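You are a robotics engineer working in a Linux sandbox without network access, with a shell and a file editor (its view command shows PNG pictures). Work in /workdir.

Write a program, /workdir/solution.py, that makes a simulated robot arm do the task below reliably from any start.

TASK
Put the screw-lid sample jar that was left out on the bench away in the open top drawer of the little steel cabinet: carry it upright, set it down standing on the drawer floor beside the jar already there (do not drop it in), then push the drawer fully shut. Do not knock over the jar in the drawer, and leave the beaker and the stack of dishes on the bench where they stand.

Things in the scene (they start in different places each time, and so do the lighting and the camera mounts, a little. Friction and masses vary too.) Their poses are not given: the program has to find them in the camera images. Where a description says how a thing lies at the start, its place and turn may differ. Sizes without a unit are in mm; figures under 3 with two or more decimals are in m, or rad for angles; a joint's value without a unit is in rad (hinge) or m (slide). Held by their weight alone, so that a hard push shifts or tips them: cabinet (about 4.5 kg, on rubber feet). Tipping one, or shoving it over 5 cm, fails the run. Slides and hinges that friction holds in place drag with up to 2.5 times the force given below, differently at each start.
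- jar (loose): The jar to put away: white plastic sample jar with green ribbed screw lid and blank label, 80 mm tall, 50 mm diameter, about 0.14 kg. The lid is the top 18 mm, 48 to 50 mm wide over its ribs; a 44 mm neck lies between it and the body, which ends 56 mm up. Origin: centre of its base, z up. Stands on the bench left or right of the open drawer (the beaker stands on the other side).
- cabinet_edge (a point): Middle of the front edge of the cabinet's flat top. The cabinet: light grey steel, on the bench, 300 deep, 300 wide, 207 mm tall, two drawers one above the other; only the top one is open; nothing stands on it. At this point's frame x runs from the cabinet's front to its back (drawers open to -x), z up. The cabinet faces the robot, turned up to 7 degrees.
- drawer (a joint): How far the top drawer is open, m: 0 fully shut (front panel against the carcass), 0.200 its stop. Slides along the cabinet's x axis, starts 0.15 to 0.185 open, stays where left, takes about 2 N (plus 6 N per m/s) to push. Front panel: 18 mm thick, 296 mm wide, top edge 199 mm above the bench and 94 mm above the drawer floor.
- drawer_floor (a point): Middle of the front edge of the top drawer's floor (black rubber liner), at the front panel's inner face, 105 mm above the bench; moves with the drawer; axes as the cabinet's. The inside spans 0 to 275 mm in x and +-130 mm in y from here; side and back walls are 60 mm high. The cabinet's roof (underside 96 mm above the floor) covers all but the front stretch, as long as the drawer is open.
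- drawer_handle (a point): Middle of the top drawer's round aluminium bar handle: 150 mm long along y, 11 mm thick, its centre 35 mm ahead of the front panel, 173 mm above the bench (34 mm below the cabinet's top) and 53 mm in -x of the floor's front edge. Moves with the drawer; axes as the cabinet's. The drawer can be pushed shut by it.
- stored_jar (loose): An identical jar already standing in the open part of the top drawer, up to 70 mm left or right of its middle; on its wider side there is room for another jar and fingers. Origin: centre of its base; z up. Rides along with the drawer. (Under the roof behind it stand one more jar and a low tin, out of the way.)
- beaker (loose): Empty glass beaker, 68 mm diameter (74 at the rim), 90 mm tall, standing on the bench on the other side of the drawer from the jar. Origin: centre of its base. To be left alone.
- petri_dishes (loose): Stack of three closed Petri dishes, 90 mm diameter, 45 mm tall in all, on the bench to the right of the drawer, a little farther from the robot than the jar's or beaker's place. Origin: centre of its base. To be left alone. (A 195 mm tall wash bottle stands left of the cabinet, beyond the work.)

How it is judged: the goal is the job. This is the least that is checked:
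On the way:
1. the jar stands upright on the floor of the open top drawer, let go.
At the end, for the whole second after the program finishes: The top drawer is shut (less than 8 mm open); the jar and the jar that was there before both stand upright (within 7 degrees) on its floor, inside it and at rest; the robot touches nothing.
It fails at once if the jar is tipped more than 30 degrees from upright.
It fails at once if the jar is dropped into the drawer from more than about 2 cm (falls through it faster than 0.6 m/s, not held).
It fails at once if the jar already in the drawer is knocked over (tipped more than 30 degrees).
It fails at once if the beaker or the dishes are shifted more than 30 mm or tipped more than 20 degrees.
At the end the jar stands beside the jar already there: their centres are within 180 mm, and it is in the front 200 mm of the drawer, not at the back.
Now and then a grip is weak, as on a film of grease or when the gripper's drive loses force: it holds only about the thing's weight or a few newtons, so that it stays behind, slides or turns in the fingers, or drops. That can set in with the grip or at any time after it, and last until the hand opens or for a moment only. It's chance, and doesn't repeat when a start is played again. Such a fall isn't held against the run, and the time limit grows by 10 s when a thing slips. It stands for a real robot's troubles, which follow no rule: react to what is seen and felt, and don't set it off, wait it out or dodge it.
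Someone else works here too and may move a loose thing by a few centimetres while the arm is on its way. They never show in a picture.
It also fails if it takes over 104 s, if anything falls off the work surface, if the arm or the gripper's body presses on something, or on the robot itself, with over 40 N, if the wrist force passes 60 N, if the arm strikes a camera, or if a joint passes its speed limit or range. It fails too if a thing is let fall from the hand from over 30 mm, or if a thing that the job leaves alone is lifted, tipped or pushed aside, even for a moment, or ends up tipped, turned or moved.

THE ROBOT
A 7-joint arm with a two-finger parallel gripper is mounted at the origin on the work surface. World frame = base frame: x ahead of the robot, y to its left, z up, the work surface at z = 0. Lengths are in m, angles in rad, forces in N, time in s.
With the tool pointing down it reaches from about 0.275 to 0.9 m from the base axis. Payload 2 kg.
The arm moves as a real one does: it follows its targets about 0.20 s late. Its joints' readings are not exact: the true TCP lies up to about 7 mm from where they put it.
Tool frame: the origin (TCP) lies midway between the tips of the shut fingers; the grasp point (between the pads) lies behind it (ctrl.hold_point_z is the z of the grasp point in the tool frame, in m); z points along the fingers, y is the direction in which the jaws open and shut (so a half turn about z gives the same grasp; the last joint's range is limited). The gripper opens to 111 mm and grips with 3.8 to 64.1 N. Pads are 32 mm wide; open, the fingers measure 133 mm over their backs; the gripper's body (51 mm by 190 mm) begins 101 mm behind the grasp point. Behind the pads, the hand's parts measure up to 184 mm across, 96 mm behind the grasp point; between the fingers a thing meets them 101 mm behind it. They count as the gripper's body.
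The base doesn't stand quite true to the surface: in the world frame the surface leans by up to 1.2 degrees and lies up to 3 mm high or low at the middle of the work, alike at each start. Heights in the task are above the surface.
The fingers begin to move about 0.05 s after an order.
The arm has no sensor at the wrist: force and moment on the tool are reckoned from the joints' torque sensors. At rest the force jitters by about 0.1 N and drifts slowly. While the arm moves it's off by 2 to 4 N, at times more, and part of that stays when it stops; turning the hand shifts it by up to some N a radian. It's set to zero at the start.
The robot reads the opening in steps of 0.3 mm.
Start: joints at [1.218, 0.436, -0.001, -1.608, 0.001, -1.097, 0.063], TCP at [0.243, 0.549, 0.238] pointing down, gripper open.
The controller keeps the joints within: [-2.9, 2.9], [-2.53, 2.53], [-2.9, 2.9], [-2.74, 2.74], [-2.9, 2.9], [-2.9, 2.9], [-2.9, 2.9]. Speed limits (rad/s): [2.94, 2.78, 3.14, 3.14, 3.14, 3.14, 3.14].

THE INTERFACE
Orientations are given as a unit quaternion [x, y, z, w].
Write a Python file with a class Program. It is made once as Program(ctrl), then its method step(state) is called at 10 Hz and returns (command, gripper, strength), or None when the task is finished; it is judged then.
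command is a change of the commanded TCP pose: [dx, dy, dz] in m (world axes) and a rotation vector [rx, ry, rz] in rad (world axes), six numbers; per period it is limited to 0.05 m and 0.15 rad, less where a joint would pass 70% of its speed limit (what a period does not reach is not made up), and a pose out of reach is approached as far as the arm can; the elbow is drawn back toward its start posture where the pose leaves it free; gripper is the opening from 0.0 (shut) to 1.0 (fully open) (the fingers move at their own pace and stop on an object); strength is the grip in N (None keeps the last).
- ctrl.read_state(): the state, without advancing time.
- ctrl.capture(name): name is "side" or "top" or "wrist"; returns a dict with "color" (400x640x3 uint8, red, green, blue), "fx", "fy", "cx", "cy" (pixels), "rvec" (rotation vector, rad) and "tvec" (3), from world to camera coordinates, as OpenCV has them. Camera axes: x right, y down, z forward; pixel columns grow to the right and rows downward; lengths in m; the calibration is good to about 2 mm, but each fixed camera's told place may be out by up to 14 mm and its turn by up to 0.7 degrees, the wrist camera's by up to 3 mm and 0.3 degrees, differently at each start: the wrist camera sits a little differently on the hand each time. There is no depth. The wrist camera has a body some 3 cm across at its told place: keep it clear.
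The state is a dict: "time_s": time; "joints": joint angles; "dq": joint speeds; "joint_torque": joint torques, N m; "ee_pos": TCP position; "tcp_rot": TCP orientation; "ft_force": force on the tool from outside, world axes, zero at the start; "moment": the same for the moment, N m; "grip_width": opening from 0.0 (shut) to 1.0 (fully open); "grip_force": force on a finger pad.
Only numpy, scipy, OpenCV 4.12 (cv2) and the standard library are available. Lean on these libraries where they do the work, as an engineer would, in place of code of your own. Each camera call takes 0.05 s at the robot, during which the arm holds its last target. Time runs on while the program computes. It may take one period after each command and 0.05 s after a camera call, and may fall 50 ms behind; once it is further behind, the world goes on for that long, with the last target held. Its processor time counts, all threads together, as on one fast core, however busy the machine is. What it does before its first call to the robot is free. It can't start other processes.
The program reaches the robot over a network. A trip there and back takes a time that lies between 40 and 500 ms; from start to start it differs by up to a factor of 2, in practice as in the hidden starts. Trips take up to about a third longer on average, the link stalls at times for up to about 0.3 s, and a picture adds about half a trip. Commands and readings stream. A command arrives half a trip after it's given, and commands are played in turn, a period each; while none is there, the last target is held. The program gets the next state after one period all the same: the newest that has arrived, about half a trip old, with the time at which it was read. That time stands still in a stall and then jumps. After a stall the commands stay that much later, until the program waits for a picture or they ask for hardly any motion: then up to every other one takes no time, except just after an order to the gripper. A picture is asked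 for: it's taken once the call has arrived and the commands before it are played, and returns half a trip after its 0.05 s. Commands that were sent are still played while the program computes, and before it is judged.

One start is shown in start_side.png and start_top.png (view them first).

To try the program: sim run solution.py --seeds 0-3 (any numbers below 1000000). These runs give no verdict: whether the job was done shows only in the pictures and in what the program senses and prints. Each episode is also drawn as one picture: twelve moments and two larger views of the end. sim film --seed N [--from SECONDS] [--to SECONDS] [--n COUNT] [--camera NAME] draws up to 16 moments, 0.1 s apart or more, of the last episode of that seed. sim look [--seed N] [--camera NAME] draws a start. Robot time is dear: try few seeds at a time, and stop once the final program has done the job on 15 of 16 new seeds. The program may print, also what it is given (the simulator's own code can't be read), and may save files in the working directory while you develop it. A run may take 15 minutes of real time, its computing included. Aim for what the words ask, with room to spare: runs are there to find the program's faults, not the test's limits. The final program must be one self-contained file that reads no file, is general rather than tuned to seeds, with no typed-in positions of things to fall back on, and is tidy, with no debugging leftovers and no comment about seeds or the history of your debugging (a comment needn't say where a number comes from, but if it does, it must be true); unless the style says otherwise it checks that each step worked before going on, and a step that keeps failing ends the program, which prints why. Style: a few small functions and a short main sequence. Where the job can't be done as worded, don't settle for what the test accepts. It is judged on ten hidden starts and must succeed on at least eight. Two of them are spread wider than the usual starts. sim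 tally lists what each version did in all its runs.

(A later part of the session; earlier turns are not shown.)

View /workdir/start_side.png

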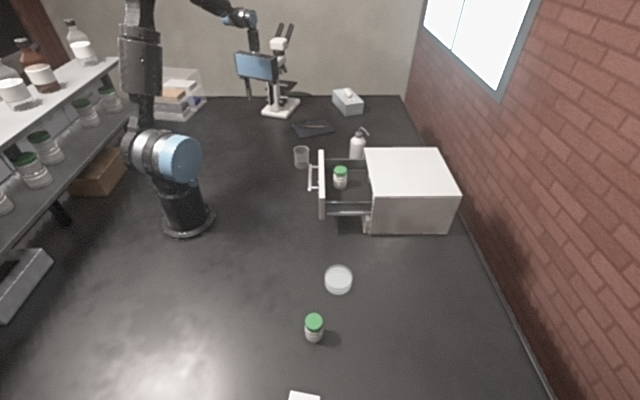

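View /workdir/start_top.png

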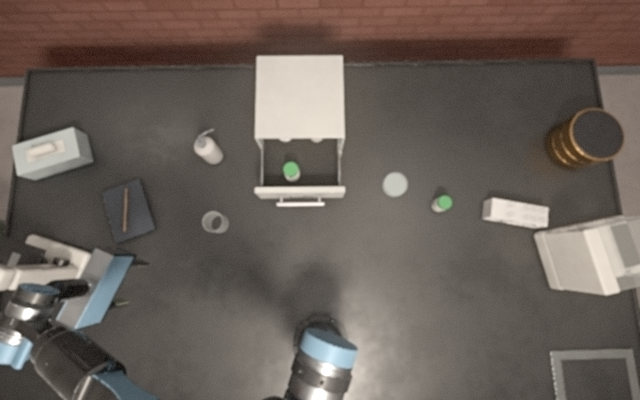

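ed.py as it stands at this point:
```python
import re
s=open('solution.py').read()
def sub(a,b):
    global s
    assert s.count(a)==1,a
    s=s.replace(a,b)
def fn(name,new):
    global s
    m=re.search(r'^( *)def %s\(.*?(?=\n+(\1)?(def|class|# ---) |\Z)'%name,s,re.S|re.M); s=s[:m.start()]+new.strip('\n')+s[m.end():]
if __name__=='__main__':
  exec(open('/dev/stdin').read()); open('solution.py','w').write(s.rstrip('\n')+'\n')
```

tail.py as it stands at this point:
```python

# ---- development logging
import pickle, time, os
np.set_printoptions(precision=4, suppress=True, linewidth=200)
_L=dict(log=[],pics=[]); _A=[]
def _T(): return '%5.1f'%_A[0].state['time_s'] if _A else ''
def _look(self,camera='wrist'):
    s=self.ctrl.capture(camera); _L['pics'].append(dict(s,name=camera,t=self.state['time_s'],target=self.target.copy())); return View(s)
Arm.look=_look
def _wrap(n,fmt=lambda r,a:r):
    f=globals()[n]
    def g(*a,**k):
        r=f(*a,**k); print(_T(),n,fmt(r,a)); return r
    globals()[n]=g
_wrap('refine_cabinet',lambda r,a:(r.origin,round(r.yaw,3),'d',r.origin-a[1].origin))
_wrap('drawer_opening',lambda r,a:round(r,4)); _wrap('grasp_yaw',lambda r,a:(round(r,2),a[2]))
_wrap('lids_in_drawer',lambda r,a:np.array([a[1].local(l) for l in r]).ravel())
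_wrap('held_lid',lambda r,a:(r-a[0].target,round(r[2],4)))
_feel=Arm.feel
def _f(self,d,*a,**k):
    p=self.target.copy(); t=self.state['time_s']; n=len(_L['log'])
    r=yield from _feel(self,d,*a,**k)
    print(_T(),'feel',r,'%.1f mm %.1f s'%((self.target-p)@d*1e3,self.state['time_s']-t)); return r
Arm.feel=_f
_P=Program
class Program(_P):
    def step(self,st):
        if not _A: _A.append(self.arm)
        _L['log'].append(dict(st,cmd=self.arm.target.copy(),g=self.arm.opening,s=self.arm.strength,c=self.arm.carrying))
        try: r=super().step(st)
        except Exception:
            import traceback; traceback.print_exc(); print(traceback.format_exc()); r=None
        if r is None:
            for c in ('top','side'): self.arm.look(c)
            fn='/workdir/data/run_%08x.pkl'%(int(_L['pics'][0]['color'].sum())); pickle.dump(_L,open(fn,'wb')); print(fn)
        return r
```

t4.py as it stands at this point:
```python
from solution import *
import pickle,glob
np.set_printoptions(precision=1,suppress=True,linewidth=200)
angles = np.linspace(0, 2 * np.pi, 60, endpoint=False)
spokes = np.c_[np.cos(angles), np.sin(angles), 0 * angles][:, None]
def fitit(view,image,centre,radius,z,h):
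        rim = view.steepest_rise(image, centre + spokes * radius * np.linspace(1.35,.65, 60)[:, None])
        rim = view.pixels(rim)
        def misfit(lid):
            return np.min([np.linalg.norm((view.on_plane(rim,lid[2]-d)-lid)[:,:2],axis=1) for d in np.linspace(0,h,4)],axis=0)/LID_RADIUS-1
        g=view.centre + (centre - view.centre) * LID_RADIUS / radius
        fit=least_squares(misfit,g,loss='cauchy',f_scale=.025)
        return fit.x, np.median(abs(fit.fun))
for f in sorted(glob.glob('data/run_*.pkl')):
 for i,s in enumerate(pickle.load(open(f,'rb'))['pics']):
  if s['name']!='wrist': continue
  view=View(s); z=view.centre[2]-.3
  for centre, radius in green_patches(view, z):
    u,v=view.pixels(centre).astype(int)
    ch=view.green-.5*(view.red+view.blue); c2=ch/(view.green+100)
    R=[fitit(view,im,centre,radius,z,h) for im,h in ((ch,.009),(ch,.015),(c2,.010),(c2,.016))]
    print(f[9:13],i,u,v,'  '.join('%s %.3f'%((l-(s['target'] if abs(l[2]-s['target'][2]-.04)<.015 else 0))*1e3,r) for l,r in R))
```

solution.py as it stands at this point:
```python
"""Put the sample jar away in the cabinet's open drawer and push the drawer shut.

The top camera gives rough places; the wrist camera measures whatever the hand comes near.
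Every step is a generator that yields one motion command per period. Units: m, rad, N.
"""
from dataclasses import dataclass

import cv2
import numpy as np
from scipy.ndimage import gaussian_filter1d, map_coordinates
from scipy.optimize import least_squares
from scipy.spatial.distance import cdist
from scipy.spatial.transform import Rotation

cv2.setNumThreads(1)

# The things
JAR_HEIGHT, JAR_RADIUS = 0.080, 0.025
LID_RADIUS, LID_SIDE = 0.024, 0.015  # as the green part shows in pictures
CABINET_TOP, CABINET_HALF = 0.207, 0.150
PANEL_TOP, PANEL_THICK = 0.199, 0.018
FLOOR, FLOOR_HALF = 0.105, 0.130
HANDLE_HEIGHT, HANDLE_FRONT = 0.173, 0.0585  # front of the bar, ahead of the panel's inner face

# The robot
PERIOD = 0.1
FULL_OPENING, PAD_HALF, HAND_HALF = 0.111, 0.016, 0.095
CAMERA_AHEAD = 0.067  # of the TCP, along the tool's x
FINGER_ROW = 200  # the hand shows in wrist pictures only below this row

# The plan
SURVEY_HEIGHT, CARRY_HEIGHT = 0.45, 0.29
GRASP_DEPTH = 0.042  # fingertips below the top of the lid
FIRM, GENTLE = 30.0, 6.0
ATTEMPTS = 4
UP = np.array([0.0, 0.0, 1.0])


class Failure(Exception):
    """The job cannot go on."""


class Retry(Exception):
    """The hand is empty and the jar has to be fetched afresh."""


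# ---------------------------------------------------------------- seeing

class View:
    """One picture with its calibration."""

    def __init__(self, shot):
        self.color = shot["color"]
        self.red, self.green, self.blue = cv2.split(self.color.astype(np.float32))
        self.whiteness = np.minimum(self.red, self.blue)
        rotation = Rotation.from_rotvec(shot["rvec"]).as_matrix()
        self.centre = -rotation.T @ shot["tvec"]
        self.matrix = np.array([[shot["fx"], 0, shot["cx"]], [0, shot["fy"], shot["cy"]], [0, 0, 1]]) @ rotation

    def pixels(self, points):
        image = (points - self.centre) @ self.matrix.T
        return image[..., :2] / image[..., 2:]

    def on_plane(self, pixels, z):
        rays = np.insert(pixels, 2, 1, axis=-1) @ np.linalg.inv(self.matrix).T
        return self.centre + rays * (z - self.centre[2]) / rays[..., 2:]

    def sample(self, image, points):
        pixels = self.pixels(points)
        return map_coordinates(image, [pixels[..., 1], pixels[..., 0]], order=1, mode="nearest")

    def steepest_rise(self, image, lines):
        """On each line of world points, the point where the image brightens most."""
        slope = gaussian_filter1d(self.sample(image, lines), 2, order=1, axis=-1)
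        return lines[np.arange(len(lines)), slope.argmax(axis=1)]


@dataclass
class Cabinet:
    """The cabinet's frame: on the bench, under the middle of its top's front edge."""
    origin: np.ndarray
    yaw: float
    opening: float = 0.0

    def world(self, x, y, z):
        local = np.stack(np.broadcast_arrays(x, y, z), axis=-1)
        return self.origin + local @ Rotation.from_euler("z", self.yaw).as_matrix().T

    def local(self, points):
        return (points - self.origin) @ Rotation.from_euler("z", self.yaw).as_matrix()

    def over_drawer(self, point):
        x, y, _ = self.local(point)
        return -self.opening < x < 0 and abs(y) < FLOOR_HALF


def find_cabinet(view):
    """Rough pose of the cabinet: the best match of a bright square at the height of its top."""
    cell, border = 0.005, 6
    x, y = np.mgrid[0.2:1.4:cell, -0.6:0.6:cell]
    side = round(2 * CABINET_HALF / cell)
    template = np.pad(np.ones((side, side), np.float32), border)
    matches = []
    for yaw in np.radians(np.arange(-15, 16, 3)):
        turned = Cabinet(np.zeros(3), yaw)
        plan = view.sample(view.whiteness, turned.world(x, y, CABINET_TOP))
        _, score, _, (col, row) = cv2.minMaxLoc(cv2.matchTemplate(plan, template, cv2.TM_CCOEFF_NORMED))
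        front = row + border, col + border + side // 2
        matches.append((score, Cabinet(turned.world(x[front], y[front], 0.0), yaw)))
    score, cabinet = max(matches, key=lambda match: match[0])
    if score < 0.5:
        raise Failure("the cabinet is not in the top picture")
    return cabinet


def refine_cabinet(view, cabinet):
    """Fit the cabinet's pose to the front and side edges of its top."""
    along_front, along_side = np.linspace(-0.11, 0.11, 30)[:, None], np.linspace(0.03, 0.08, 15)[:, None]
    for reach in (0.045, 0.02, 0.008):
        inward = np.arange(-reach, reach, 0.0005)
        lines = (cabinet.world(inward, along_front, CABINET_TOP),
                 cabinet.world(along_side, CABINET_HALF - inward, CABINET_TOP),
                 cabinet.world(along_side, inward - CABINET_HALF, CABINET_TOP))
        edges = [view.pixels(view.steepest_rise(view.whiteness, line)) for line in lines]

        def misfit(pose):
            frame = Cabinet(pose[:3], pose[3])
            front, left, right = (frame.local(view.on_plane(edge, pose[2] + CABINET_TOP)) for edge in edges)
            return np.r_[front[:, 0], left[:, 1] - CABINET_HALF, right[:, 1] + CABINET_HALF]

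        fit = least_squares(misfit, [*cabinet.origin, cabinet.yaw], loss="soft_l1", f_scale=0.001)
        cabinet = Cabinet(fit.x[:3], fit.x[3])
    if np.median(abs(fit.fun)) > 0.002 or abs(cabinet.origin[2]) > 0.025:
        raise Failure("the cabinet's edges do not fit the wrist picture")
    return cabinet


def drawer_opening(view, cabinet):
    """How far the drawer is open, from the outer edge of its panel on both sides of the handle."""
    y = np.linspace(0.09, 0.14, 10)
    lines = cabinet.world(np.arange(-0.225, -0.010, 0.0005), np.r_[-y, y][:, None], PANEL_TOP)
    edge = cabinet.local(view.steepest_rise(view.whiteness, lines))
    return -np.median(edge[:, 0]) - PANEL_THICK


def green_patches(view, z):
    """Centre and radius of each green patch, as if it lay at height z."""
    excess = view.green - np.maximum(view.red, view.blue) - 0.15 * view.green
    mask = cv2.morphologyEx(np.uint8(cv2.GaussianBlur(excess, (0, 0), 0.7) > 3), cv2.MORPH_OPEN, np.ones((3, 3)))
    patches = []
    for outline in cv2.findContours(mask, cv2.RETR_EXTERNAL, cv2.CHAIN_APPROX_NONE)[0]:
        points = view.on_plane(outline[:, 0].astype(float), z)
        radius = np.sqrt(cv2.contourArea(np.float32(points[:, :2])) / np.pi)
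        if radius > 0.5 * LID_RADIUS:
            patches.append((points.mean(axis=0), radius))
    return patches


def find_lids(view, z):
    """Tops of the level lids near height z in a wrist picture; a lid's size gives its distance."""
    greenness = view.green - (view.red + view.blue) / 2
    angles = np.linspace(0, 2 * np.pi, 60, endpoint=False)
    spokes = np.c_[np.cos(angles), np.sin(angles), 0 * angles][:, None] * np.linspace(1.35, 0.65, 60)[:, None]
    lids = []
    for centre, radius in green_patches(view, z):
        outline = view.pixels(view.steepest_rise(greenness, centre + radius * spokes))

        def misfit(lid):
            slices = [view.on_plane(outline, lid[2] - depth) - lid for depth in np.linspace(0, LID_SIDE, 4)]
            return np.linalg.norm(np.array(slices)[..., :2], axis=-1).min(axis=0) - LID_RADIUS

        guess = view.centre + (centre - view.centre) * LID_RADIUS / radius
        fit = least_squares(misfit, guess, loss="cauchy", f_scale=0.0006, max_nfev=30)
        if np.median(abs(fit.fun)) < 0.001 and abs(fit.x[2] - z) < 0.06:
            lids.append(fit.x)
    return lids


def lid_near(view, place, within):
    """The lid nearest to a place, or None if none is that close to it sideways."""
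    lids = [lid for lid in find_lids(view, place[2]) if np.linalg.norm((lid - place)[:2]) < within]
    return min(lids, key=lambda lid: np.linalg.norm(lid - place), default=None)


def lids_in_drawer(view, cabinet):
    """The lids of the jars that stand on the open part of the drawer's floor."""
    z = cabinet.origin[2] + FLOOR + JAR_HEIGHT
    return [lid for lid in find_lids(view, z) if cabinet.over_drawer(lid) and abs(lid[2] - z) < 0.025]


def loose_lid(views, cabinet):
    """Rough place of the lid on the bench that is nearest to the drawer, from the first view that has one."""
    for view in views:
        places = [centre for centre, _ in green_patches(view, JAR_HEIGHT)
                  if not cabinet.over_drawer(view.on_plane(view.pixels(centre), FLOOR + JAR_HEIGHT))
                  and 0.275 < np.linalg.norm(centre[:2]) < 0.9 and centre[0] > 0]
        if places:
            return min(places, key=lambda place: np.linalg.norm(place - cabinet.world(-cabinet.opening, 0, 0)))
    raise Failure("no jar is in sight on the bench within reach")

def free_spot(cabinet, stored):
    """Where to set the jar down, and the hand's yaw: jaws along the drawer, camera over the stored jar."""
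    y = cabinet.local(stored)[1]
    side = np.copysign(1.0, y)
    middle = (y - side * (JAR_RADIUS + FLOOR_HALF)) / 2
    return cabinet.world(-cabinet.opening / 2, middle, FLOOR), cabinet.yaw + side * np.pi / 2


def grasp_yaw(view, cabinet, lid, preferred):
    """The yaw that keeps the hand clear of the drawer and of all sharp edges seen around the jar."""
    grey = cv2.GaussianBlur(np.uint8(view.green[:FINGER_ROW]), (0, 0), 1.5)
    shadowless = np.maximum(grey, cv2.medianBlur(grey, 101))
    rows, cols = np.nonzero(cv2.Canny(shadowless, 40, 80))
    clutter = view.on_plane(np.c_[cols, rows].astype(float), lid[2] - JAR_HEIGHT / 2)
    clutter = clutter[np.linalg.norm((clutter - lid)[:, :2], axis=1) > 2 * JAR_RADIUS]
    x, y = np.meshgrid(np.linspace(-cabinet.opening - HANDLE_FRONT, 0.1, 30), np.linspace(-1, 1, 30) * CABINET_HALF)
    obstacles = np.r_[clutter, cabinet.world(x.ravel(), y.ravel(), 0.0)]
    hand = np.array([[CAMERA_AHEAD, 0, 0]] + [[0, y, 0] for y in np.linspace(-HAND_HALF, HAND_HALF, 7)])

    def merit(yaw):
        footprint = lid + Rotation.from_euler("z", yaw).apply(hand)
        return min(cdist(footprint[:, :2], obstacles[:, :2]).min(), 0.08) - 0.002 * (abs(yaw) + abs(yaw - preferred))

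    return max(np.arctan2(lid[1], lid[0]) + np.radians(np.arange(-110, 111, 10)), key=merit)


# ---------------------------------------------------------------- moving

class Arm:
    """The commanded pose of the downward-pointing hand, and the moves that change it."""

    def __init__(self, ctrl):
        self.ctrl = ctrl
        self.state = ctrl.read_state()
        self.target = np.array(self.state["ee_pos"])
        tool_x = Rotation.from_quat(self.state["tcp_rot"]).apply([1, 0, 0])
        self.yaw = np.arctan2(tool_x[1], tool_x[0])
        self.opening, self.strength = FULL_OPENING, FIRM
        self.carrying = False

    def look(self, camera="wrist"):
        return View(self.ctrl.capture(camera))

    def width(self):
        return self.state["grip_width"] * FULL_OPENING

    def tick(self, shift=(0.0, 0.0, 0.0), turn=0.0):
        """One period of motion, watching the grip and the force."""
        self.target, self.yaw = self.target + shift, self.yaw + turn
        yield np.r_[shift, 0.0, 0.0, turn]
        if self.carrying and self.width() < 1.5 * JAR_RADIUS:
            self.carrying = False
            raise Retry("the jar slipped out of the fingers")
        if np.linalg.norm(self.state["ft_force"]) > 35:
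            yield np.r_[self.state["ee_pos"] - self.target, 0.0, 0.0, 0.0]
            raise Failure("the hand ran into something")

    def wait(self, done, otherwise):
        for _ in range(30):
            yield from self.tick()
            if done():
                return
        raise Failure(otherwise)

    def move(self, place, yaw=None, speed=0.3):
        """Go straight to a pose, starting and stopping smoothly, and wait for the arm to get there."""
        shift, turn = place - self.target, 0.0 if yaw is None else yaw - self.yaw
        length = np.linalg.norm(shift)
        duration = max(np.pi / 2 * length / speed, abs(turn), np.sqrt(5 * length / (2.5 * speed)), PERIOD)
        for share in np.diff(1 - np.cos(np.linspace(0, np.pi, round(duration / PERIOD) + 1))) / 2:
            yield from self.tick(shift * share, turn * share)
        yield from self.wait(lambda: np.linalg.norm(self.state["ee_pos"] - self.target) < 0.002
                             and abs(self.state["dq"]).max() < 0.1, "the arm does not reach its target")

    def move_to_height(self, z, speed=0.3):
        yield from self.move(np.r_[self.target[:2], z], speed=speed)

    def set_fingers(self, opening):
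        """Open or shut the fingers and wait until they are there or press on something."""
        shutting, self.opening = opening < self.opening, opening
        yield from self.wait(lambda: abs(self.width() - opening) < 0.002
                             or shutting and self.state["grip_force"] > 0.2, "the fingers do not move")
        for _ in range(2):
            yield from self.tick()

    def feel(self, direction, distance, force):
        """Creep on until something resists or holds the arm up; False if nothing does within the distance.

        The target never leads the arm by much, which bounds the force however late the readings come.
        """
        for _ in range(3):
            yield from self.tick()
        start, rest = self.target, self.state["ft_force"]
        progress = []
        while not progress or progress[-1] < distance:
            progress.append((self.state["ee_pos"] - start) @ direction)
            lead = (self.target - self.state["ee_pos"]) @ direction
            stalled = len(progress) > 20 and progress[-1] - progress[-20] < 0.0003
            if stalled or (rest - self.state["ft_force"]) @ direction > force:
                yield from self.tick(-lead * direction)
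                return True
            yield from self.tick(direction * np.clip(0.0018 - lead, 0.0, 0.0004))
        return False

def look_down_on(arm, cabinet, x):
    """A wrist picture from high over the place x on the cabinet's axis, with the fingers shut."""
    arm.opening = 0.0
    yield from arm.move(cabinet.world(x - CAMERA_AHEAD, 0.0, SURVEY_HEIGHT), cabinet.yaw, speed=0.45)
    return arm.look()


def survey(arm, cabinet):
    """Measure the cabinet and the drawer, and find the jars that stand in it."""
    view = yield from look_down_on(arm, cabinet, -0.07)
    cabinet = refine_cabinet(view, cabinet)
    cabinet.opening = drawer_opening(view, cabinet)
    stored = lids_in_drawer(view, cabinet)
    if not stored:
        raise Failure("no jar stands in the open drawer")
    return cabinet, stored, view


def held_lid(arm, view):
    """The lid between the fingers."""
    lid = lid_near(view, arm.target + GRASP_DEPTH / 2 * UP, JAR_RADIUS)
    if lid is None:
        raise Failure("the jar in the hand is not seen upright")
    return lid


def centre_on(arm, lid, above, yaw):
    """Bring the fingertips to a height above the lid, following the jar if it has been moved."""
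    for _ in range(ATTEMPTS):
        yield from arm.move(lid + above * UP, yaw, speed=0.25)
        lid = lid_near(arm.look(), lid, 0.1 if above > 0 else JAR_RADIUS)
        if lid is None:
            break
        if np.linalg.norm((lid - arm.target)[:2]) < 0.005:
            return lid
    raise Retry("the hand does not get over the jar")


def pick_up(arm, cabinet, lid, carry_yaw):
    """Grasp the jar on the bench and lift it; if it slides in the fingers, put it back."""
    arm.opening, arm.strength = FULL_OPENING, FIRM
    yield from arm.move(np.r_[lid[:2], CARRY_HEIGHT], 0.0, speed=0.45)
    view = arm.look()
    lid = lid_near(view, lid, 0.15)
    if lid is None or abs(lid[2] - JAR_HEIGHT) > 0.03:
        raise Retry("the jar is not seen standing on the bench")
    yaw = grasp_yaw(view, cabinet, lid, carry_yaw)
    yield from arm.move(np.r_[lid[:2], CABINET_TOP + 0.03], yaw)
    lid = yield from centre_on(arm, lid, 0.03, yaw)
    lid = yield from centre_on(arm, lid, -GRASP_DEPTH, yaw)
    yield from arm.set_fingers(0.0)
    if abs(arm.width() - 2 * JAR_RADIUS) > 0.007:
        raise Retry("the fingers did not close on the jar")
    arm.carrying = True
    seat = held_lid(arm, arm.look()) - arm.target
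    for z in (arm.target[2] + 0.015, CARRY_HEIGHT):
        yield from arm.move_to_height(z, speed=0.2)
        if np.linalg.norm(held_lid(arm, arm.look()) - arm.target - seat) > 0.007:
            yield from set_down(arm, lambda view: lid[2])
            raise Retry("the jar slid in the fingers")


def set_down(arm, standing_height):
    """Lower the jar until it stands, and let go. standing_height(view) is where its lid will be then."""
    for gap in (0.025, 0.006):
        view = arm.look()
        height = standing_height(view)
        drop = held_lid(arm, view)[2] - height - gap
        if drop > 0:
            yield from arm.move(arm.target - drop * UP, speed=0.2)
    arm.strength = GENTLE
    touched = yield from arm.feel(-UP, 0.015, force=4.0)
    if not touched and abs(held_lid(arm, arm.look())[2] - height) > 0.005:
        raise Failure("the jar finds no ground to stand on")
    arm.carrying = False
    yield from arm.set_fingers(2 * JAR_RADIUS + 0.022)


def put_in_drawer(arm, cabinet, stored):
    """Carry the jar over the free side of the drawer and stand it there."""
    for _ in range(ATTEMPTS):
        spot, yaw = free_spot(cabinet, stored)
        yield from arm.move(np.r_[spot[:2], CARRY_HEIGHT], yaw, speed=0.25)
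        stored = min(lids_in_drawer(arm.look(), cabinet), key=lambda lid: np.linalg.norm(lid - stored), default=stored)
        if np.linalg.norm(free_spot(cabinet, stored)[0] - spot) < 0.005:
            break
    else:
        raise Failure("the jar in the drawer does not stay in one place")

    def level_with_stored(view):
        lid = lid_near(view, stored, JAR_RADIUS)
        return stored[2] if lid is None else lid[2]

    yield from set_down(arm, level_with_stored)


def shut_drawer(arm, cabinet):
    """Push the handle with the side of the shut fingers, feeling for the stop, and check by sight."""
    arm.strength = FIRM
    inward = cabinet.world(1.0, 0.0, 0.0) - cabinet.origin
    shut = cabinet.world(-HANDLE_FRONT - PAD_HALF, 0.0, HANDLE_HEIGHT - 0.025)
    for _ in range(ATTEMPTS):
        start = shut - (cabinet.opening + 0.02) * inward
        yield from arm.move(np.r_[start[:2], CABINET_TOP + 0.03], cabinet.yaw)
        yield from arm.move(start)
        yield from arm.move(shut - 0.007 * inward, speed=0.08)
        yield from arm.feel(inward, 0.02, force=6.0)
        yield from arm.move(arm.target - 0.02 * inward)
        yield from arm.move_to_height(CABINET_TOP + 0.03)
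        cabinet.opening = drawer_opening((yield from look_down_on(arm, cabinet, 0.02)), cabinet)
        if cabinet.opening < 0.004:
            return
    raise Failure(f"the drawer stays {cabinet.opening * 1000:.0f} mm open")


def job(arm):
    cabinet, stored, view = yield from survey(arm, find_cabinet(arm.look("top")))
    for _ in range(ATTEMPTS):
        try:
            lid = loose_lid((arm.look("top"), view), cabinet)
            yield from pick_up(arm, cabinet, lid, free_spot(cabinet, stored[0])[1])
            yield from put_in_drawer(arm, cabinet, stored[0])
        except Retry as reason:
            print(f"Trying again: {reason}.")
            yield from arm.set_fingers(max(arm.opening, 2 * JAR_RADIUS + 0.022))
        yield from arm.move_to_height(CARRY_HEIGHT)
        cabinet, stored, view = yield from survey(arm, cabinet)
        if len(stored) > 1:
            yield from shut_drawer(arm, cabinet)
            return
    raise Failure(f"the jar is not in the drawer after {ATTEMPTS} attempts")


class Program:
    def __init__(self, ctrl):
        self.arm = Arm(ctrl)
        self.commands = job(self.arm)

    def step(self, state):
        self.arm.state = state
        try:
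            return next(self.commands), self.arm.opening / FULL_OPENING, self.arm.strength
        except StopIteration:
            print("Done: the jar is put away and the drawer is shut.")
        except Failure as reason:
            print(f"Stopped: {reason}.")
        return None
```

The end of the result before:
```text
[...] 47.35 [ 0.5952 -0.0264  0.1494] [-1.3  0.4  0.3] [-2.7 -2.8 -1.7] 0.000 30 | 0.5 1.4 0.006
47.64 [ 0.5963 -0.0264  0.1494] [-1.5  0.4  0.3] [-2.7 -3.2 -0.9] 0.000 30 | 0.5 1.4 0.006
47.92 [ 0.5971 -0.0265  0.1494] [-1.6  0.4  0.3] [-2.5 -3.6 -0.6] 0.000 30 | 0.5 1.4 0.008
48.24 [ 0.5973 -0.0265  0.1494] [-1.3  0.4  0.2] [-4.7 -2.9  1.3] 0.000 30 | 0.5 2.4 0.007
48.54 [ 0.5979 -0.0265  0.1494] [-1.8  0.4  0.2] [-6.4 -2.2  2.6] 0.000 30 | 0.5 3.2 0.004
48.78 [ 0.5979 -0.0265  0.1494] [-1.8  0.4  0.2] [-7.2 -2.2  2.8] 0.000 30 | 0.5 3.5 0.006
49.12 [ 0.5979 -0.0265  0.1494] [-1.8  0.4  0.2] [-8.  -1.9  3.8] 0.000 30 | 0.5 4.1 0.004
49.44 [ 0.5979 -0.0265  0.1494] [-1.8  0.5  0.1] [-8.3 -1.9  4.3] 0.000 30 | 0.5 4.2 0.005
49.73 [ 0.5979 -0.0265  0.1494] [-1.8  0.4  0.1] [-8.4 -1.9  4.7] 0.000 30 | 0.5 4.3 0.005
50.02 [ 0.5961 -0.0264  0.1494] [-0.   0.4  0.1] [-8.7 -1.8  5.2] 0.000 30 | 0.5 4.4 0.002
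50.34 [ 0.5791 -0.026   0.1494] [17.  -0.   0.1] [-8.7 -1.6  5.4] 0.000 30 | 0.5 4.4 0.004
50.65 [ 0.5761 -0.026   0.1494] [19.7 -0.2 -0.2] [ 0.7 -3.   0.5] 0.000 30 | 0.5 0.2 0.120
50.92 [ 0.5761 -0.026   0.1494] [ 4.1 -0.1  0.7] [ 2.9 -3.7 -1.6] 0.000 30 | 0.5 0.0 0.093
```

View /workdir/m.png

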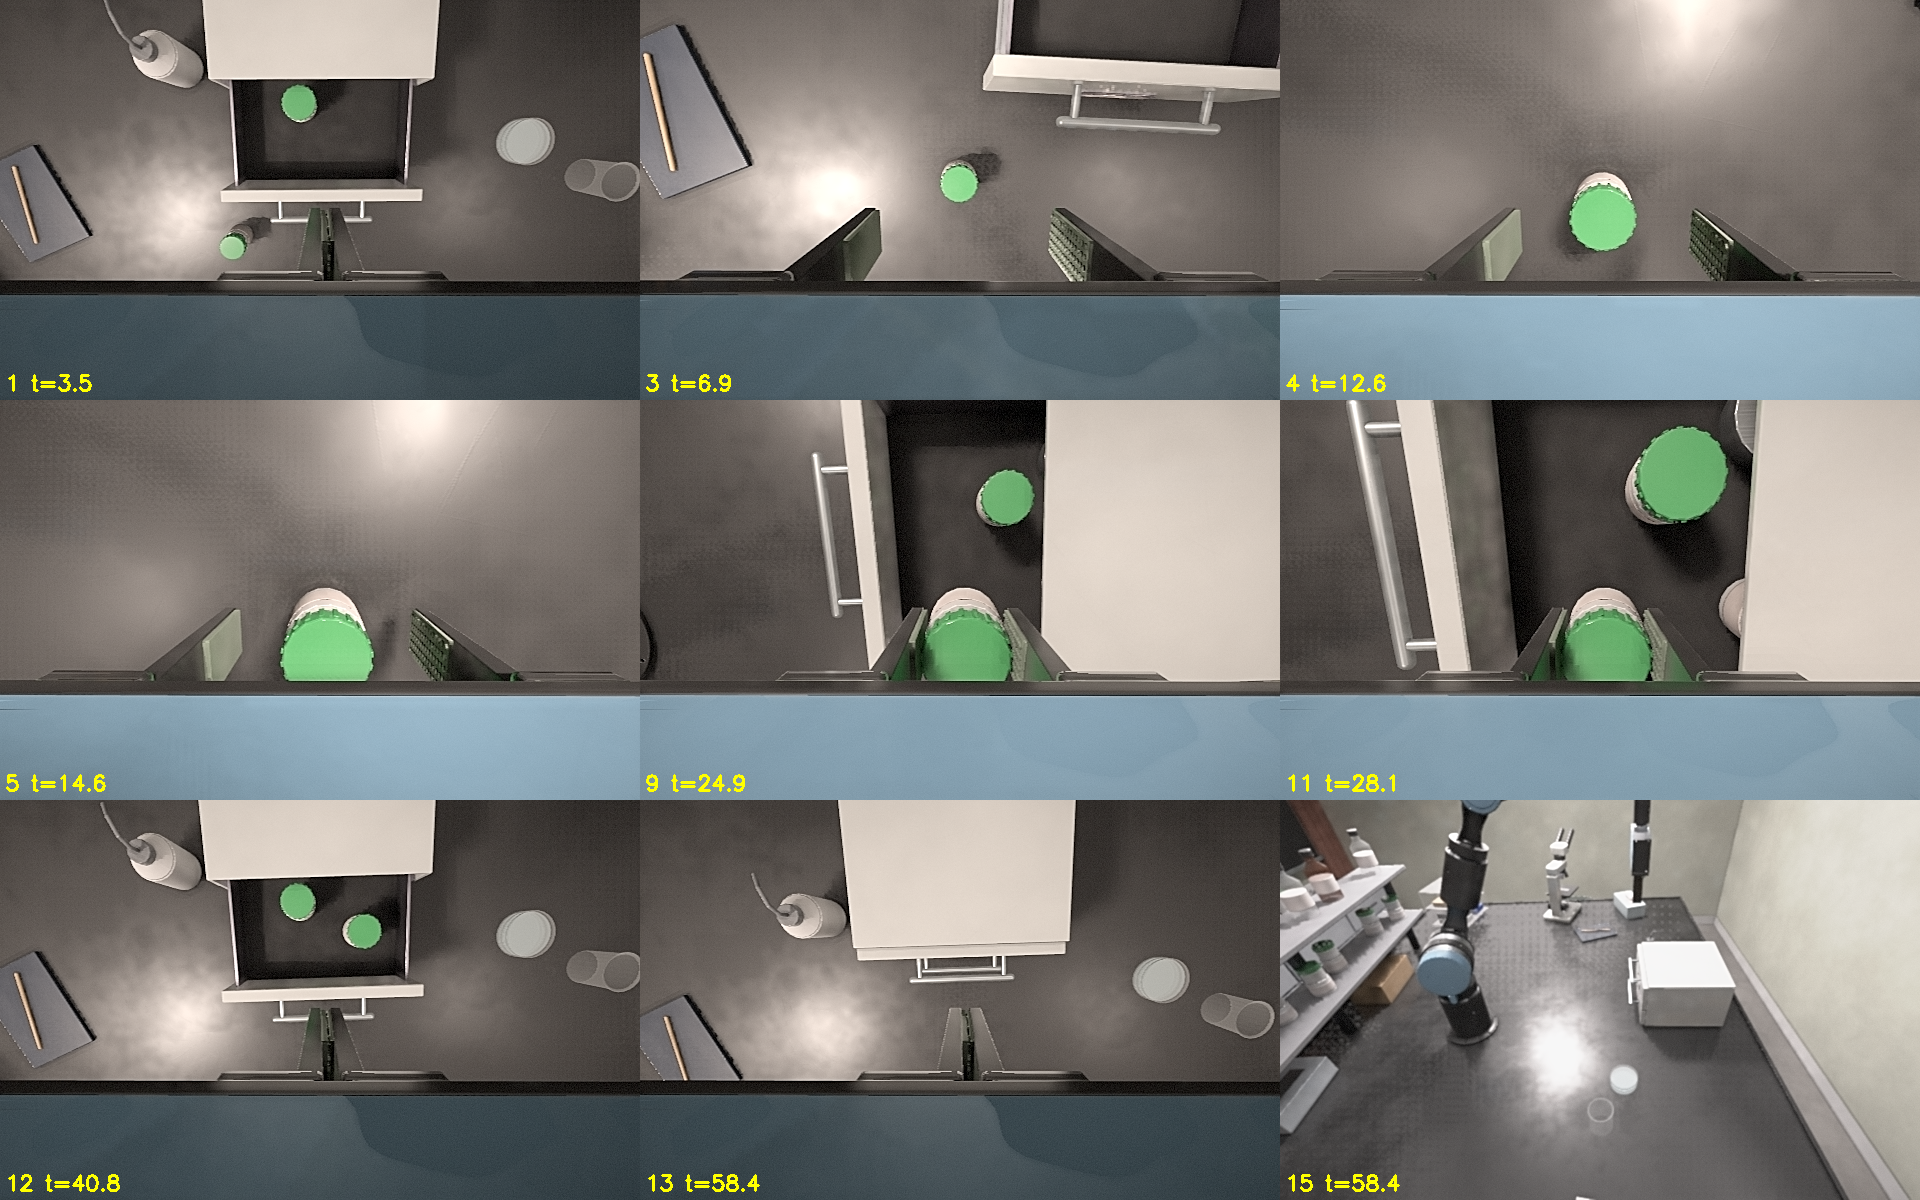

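```bash
cd /workdir; python3 ed.py <<'E'
fn('find_cabinet','''
def match_top(view, guess, depth, reach, cell):
    """Shift a guess to where the front `depth` of the bright top stands out best. Returns (score, cabinet)."""
    def grid(margin):
        return np.mgrid[-margin:depth + margin:cell, -CABINET_HALF - margin:CABINET_HALF + margin:cell]

    border = 0.02
    x, y = grid(border)
    template = np.float32((x > 0) & (x < 2 * CABINET_HALF) & (abs(y) < CABINET_HALF))
    plan = view.sample(view.whiteness, guess.world(*grid(border + reach), CABINET_TOP))
    _, score, _, (col, row) = cv2.minMaxLoc(cv2.matchTemplate(plan, template, cv2.TM_CCOEFF_NORMED))
    return score, Cabinet(guess.world(row * cell - reach, col * cell - reach, 0.0), guess.yaw)


def find_cabinet(view):
    """Rough pose of the cabinet, searched for over all the bench within reach ahead."""
    middle = np.array([sum(REACH) / 2, 0.0, 0.0])
    matches = [match_top(view, Cabinet(middle, yaw), 2 * CABINET_HALF, 0.45, 0.005)
               for yaw in np.radians(np.arange(-16, 17, 2))]
    score, cabinet = max(matches, key=lambda match: match[0])
    if score < 0.5:
        raise Failure("the cabinet is not in the top picture")
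    return cabinet
''')
sub('''np.linspace(0.03, 0.08, 15)[:, None]
    for reach in (0.045, 0.02, 0.008):''','''np.linspace(0.01, 0.06, 15)[:, None]
    _, cabinet = match_top(view, cabinet, 0.04, 0.05, 0.002)
    for reach in (0.01, 0.005):''')
sub("PERIOD = 0.1\n","PERIOD = 0.1\nREACH = 0.275, 0.9\n")
sub("0.275 < np.linalg.norm(centre[:2]) < 0.9","REACH[0] < np.linalg.norm(centre[:2]) < REACH[1]")
sub("abs(fit.fun)) < 0.001 and","abs(fit.fun)) < 0.002 and")
sub(".min(), 0.08)",".min(), 0.06)")
sub("length / speed, abs(turn), np.sqrt(5 * length / (2.5 * speed)), PERIOD)","length / speed, 1.15 * abs(turn), np.sqrt(2 * length / speed), PERIOD)")
sub("round(duration / PERIOD) + 1","int(duration / PERIOD) + 2")
sub('''    def wait(self''','''    def pause(self, seconds):
        for _ in range(round(seconds / PERIOD)):
            yield from self.tick()

    def wait(self''')
sub('''        for _ in range(2):
            yield from self.tick()
''','''        yield from self.pause(0.2)
''')
sub('''        for _ in range(3):
            yield from self.tick()
''','''        yield from self.pause(0.3)
''')
sub('''    if lid is None:
        raise Failure("the jar in the hand''','''    if lid is None:
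        yield from arm.pause(1.0)  # if the jar has just fallen, the fingers shut and this raises Retry
        raise Failure("the jar in the hand''')
fn('pick_up','''
def lift(arm):
    """Lift the jar, first a little, then all the way. False as soon as it slides or the grip is weak."""
    seat = (yield from held_lid(arm, arm.look())) - arm.target
    for z in (arm.target[2] + 0.015, CARRY_HEIGHT):
        yield from arm.move_to_height(z, speed=0.2)
        lid = yield from held_lid(arm, arm.look())
        if np.linalg.norm(lid - arm.target - seat) > 0.006 or arm.state["grip_force"] < FIRM / 2:
            return False
    return True


def pick_up(arm, cabinet, lid, carry_yaw):
    """Grasp the jar on the bench and lift it; if the grip does not hold, put it back and grasp again."""
    arm.opening = FULL_OPENING
    yield from arm.move(np.r_[lid[:2], CARRY_HEIGHT], 0.0, speed=0.45)
    view = arm.look()
    lid = lid_near(view, lid, 0.15)
    if lid is None or abs(lid[2] - JAR_HEIGHT) > 0.03:
        raise Retry("the jar is not seen standing on the bench")
    yaw = grasp_yaw(view, cabinet, lid, carry_yaw)
    lid = yield from centre_on(arm, lid, 0.05, yaw)
    for _ in range(ATTEMPTS):
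        lid = yield from centre_on(arm, lid, -GRASP_DEPTH, yaw)
        arm.strength = FIRM
        yield from arm.set_fingers(0.0)
        if abs(arm.width() - 2 * JAR_RADIUS) > 0.007:
            raise Retry("the fingers did not close on the jar")
        arm.carrying = True
        if (yield from lift(arm)):
            return
        print("The grip is weak: grasping again.")
        yield from set_down(arm, lambda _: lid[2])
    raise Failure("the grip on the jar keeps failing")
''')
fn('set_down','''
def set_down(arm, standing_height):
    """Lower the jar until it stands, and let go. standing_height(view) is where its lid will be then."""
    def gap_below():
        view = arm.look()
        return (yield from held_lid(arm, view))[2] - standing_height(view)

    gap = yield from gap_below()
    if gap > 0.04:
        yield from arm.move(arm.target - (gap - 0.025) * UP, speed=0.2)
        gap = yield from gap_below()
    if gap > 0.002:
        yield from arm.move(arm.target - max(gap - 0.006, 0.0) * UP, speed=0.2)
        arm.strength = GENTLE
        touched = yield from arm.feel(-UP, 0.014, force=4.0)
        if not touched and abs((yield from gap_below())) > 0.005:
            raise Failure("the jar finds no ground to stand on")
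    arm.carrying = False
    yield from arm.set_fingers(RELEASE_OPENING)
''')
sub("max(arm.opening, 2 * JAR_RADIUS + 0.022)","max(arm.opening, RELEASE_OPENING)")
sub("FIRM, GENTLE =","RELEASE_OPENING = 0.072\nFIRM, GENTLE =")
sub("shut - 0.007 * inward","shut - 0.006 * inward")
E
python3 - <<'E'
s=open('/workdir/tail.py').read()
s=s.replace("_wrap('held_lid',lambda r,a:(r-a[0].target,round(r[2],4)))","""_hl=held_lid
def held_lid(arm,v):
    r=yield from _hl(arm,v); print(_T(),'held',((r-arm.target)*1e3).round(1),round(r[2],4),'F %.1f'%arm.state['grip_force']); return r""")
open('/workdir/tail.py','w').write(s)
E
cat > t5.py <<'E'
from solution import *
import pickle,glob,time
np.set_printoptions(precision=4,suppress=True,linewidth=200)
rng=np.random.default_rng(0)
for f in sorted(glob.glob('data/run_*.pkl')):
  P=pickle.load(open(f,'rb'))['pics']; t=time.time(); c=find_cabinet(View(P[0])); t=time.time()-t; v=View(P[1]); r=refine_cabinet(v,c)
  e=[refine_cabinet(v,Cabinet(r.origin+np.r_[rng.uniform(-.04,.04,2),0],r.yaw+rng.uniform(-.04,.04))) for _ in range(8)]
  print(f,'%.2f'%t,c.origin,round(c.yaw,3),r.origin,round(r.yaw,3),np.abs([q.origin-r.origin for q in e]).max(0),round(drawer_opening(v,r),4))
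E
python3 t5.py
```

```text
data/run_047fbe94.pkl 0.11 [ 0.6598 -0.0606  0.    ] -0.14 [ 0.6689 -0.0593 -0.0037] -0.094 [0.0001 0.0001 0.0002] 0.1705
data/run_04a43c95.pkl 0.09 [ 0.6639 -0.0309  0.    ] -0.14 [ 0.6459 -0.0282  0.0001] -0.11 [0.     0.     0.0002] 0.1775
data/run_04a773a8.pkl 0.09 [0.6853 0.1084 0.    ] -0.07 [0.6834 0.1108 0.0002] -0.048 [0.     0.0001 0.0001] 0.1505
data/run_04bfdfcf.pkl 0.08 [0.6877 0.0448 0.    ] -0.105 [ 0.6651  0.0416 -0.0002] -0.095 [0.     0.0001 0.0001] 0.17
data/run_04cdf125.pkl 0.08 [ 0.6714 -0.0329  0.    ] -0.035 [ 0.6682 -0.0282  0.0015] -0.024 [0.     0.     0.0001] 0.1833
data/run_04ce2960.pkl 0.08 [0.7075 0.01   0.    ] 0.0 [0.6956 0.0179 0.0012] 0.023 [0.     0.0001 0.0001] 0.1522
data/run_04ddee18.pkl 0.07 [0.702  0.1323 0.    ] -0.07 [0.6867 0.1352 0.0015] -0.058 [0.0001 0.     0.0001] 0.1597
data/run_04eeccc3.pkl 0.10 [0.6192 0.129  0.    ] 0.105 [0.6199 0.1142 0.0007] 0.114 [0.0001 0.     0.0001] 0.1598
```

```bash
cd /workdir; cat solution.py tail.py > dev.py; sim run dev.py --seeds 8-15 | grep -v drawn
```

```text
seed 8: ran (62.78 s, 0.06 s of it while the program computed)
  peaks (forces smoothed over 0.04 s; joint_speed as a share of its limit): {'wrist_N': 13.15, 'joint_speed': 0.4}; upsets: ['jar was moved 16 mm at 10.1 s']
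  printed:
      3.9 refine_cabinet (array([0.6843, 0.0891, 0.0013]), np.float64(0.07), 'd', array([-0.008 ,  0.0116,  0.0013]))
      3.9 drawer_opening 0.179
      3.9 lids_in_drawer [-0.0424 -0.0722  0.1805]
      7.8 grasp_yaw (np.float64(-1.4), array([ 0.5316, -0.308 ,  0.0711]))
     16.6 held [ 1.6  0.5 41.3] 0.0728 F 30.0
     18.3 held [ 2.1 -0.  41.5] 0.0879 F 30.0
     21.8 held [ 1.8  0.2 41.6] 0.3316 F 30.0
     26.0 lids_in_drawer [-0.0397 -0.0736  0.1801]
     26.0 held [ 1.8 -0.4 42.1] 0.3321 F 30.0
     29.1 held [ 1.7 -0.3 42.3] 0.2084 F 30.0
     35.0 feel True 6.4 mm 4.2 s
     40.2 refine_cabinet (array([0.6843, 0.0891, 0.0012]), np.float64(0.069), 'd', array([-0.    , -0.    , -0.0002]))
     40.2 drawer_opening 0.1795
     40.2 lids_in_drawer [-0.0907  0.0419  0.1855 -0.0424 -0.0728  0.1799]
     55.0 feel True 8.7 mm 6.0 s
     59.3 drawer_opening -0.0008
    Done: the jar is put away and the drawer is shut.
    /workdir/data/run_0496eeb8.pkl
seed 9: ran (53.43 s, 0.06 s of it while the program computed)
  peaks (forces smoothed over 0.04 s; joint_speed as a share of its limit): {'wrist_N': 10.94, 'joint_speed': 0.43}; upsets: ['jar was moved 22 mm at 9.3 s']
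  printed:
      4.6 refine_cabinet (array([ 0.6435, -0.1088, -0.0007]), np.float64(0.072), 'd', array([-0.0169,  0.0013, -0.0007]))
      4.6 drawer_opening 0.1737
      4.6 lids_in_drawer [-0.1009 -0.0558  0.1742]
      7.4 grasp_yaw (np.float64(-1.4), array([ 0.3555, -0.4251,  0.0648]))
     14.7 held [-0.3 -0.6 43.9] 0.0711 F 30.0
     15.9 held [ 0.  -1.  43.9] 0.0862 F 30.0
     18.8 held [-0.3 -0.6 43.4] 0.3334 F 30.0
     22.4 lids_in_drawer [-0.1016 -0.0561  0.1808]
     22.4 held [-0.4  0.1 42.1] 0.3321 F 30.0
     25.0 held [-0.4 -0.2 43.7] 0.2068 F 30.0
     29.6 feel True 5.2 mm 3.3 s
     34.5 refine_cabinet (array([ 0.6435, -0.1087, -0.0007]), np.float64(0.072), 'd', array([-0.    ,  0.0002,  0.0001]))
     34.5 drawer_opening 0.174
     34.5 lids_in_drawer [-0.1    -0.0557  0.1772 -0.0855  0.0504  0.1824]
     46.7 feel True 5.9 mm 4.4 s
     50.7 drawer_opening -0.0
    Done: the jar is put away and the drawer is shut.
    /workdir/data/run_04aea3a3.pkl
seed 10: ran (53.24 s, 0.07 s of it while the program computed)
  peaks (forces smoothed over 0.04 s; joint_speed as a share of its limit): {'wrist_N': 13.31, 'joint_speed': 0.43}
  printed:
      4.5 refine_cabinet (array([ 0.6622, -0.0946, -0.0027]), np.float64(-0.08), 'd', array([-0.0031,  0.0111, -0.0027]))
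      4.5 drawer_opening 0.1667
      4.5 lids_in_drawer [-0.0758 -0.0474  0.18  ]
      8.2 grasp_yaw (np.float64(-1.12), array([0.4655, 0.4768, 0.0741]))
     13.6 held [ 3.1  0.1 44.2] 0.0791 F 30.0
     14.9 held [ 3.3  0.4 44.1] 0.094 F 30.0
     17.6 held [ 2.9  0.4 43.1] 0.3331 F 30.0
     21.8 lids_in_drawer [-0.0707 -0.0504  0.1817]
     21.8 held [ 2.4 -0.8 43.8] 0.3338 F 30.0
     24.2 held [ 2.6 -1.1 44.4] 0.205 F 30.0
     29.0 feel True 5.4 mm 3.5 s
     33.7 refine_cabinet (array([ 0.6622, -0.0946, -0.0028]), np.float64(-0.08), 'd', array([ 0.    ,  0.    , -0.0001]))
     33.7 drawer_opening 0.167
     33.7 lids_in_drawer [-0.0856  0.0557  0.1829 -0.0756 -0.0478  0.1782]
     46.6 feel True 9.4 mm 5.3 s
     50.4 drawer_opening -0.0005
    Done: the jar is put away and the drawer is shut.
    /workdir/data/run_04cc8ed9.pkl
seed 11: ran (52.97 s, 0.06 s of it while the program computed)
  peaks (forces smoothed over 0.04 s; joint_speed as a share of its limit): {'wrist_N': 11.47, 'joint_speed': 0.44}
  printed:
      3.2 refine_cabinet (array([ 0.6503,  0.1135, -0.0005]), np.float64(-0.105), 'd', array([ 0.006 ,  0.0038, -0.0005]))
      3.2 drawer_opening 0.1545
      3.2 lids_in_drawer [-0.0492  0.037   0.1847]
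      6.6 grasp_yaw (np.float64(0.01), array([0.3896, 0.473 , 0.0762]))
     12.1 held [ 1.2  0.  43.7] 0.0795 F 30.0
     13.5 held [ 1.1  0.1 43.3] 0.0941 F 30.0
     16.5 held [ 1.1  0.  42.9] 0.3329 F 30.0
     20.5 lids_in_drawer [-0.0459  0.0365  0.1832]
     20.5 held [ 0.4  1.1 42.9] 0.3329 F 30.0
     23.4 held [ 0.4  1.5 43.9] 0.2084 F 30.0
     28.4 feel True 5.9 mm 3.6 s
     33.4 refine_cabinet (array([ 0.6504,  0.1134, -0.0007]), np.float64(-0.106), 'd', array([ 0.0001, -0.0001, -0.0003]))
     33.4 drawer_opening 0.154
     33.4 lids_in_drawer [-0.0799 -0.0577  0.1811 -0.0491  0.0371  0.1838]
     46.2 feel True 10.3 mm 5.0 s
     50.1 drawer_opening -0.0005
    Done: the jar is put away and the drawer is shut.
    /workdir/data/run_04594951.pkl
seed 12: ran (51.85 s, 0.05 s of it while the program computed)
  peaks (forces smoothed over 0.04 s; joint_speed as a share of its limit): {'wrist_N': 10.41, 'joint_speed': 0.44}
  printed:
      3.2 refine_cabinet (array([0.648 , 0.0169, 0.0017]), np.float64(-0.073), 'd', array([-0.0057,  0.0015,  0.0017]))
      3.2 drawer_opening 0.1615
      3.2 lids_in_drawer [-0.0893  0.0113  0.185 ]
      6.3 grasp_yaw (np.float64(0.52), array([0.5586, 0.3184, 0.0782]))
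     12.0 held [-0.3  1.1 40.1] 0.0815 F 30.0
     13.4 held [-0.3  1.2 40.5] 0.0969 F 30.0
     16.4 held [-0.6  0.8 39.4] 0.3294 F 30.0
     19.8 lids_in_drawer [-0.0918  0.0104  0.1842]
     19.8 held [-0.7  0.4 40.9] 0.3309 F 30.0
     22.4 held [-0.6  0.5 42.2] 0.2121 F 30.0
     27.7 feel True 5.9 mm 3.7 s
     32.8 refine_cabinet (array([0.648 , 0.017 , 0.0016]), np.float64(-0.075), 'd', array([-0.    ,  0.0001, -0.    ]))
     32.8 drawer_opening 0.1607
     32.8 lids_in_drawer [-0.0887  0.0108  0.1894 -0.0799 -0.0712  0.1854]
     44.6 feel True 6.8 mm 4.0 s
     48.8 drawer_opening -0.0008
    Done: the jar is put away and the drawer is shut.
    /workdir/data/run_04e928ee.pkl
seed 13: ran (74.77 s)
  peaks (forces smoothed over 0.04 s; joint_speed as a share of its limit): {'wrist_N': 11.57, 'joint_speed': 0.43}; upsets: ['jar was moved 32 mm at 9.9 s']
  printed:
      4.3 refine_cabinet (array([ 0.6929, -0.0457,  0.0013]), np.float64(-0.053), 'd', array([-0.0172, -0.007 ,  0.0013]))
      4.3 drawer_opening 0.1517
      4.3 lids_in_drawer [-0.0685 -0.0331  0.1777]
      8.2 grasp_yaw (np.float64(-1.56), array([ 0.399 , -0.4626,  0.0661]))
     16.9 held [-0.8 -0.7 43.9] 0.0712 F 30.0
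     18.5 held [-0.5 -1.1 43.7] 0.086 F 30.0
     21.7 held [-0.5 -0.6 43.6] 0.3336 F 30.0
     26.8 lids_in_drawer [-0.0702 -0.0323  0.1823]
     26.8 held [-0.8 -0.4 43.5] 0.3335 F 30.0
     29.9 held [-0.9  0.6 44.1] 0.2095 F 30.0
     35.2 feel True 5.3 mm 3.7 s
     40.5 refine_cabinet (array([ 0.6928, -0.0455,  0.0013]), np.float64(-0.053), 'd', array([-0.0001,  0.0002,  0.    ]))
     40.5 drawer_opening 0.151
     40.5 lids_in_drawer [-0.0749  0.0607  0.1815 -0.0682 -0.0329  0.1787]
     53.7 feel True -0.6 mm 5.2 s
     58.0 drawer_opening 0.006
     67.2 feel True 6.7 mm 3.9 s
     71.6 drawer_opening -0.0008
    Done: the jar is put away and the drawer is shut.
    /workdir/data/run_04cf889f.pkl
seed 14: ran (18.55 s, 0.06 s of it while the program computed)
  peaks (forces smoothed over 0.04 s; joint_speed as a share of its limit): {'wrist_N': 1.72, 'joint_speed': 0.36}
  printed:
      3.8 refine_cabinet (array([0.687 , 0.0012, 0.0001]), np.float64(0.09), 'd', array([-0.0099, -0.0103,  0.0001]))
      3.8 drawer_opening 0.1718
      3.8 lids_in_drawer [-0.0434  0.0289  0.185 ]
      6.8 grasp_yaw (np.float64(-2.43), array([ 0.4925, -0.2788,  0.0699]))
    Stopped: the jar in the hand is not seen upright.
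    /workdir/data/run_0480c279.pkl
seed 15: ran (61.21 s, 0.05 s of it while the program computed)
  peaks (forces smoothed over 0.04 s; joint_speed as a share of its limit): {'wrist_N': 11.21, 'joint_speed': 0.45}
  printed:
      4.1 refine_cabinet (array([0.6817, 0.0339, 0.0007]), np.float64(-0.107), 'd', array([-0.0094,  0.0045,  0.0007]))
      4.1 drawer_opening 0.1702
      4.1 lids_in_drawer [-0.1057  0.0687  0.1789]
      7.5 grasp_yaw (np.float64(0.08), array([0.3742, 0.2554, 0.0759]))
     14.4 held [ 0.1  3.9 42.3] 0.0797 F 30.0
     16.2 held [ 0.3  3.7 42.5] 0.095 F 30.0
     19.4 held [ 0.   3.7 41.8] 0.3318 F 30.0
     23.0 lids_in_drawer [-0.1081  0.0634  0.1833]
     23.0 held [-3.2  0.6 41.3] 0.3313 F 30.0
     26.2 held [-3.2  0.9 42.2] 0.2086 F 30.0
     33.2 feel True 7.5 mm 5.2 s
     38.6 refine_cabinet (array([0.6814, 0.0337, 0.0004]), np.float64(-0.103), 'd', array([-0.0003, -0.0001, -0.0003]))
     38.6 drawer_opening 0.17
     38.6 lids_in_drawer [-0.1051  0.0697  0.1767 -0.0868 -0.0387  0.1778]
     53.2 feel True 8.1 mm 6.0 s
     57.7 drawer_opening -0.0003
    Done: the jar is put away and the drawer is shut.
    /workdir/data/run_04fd648b.pkl
8 run
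```

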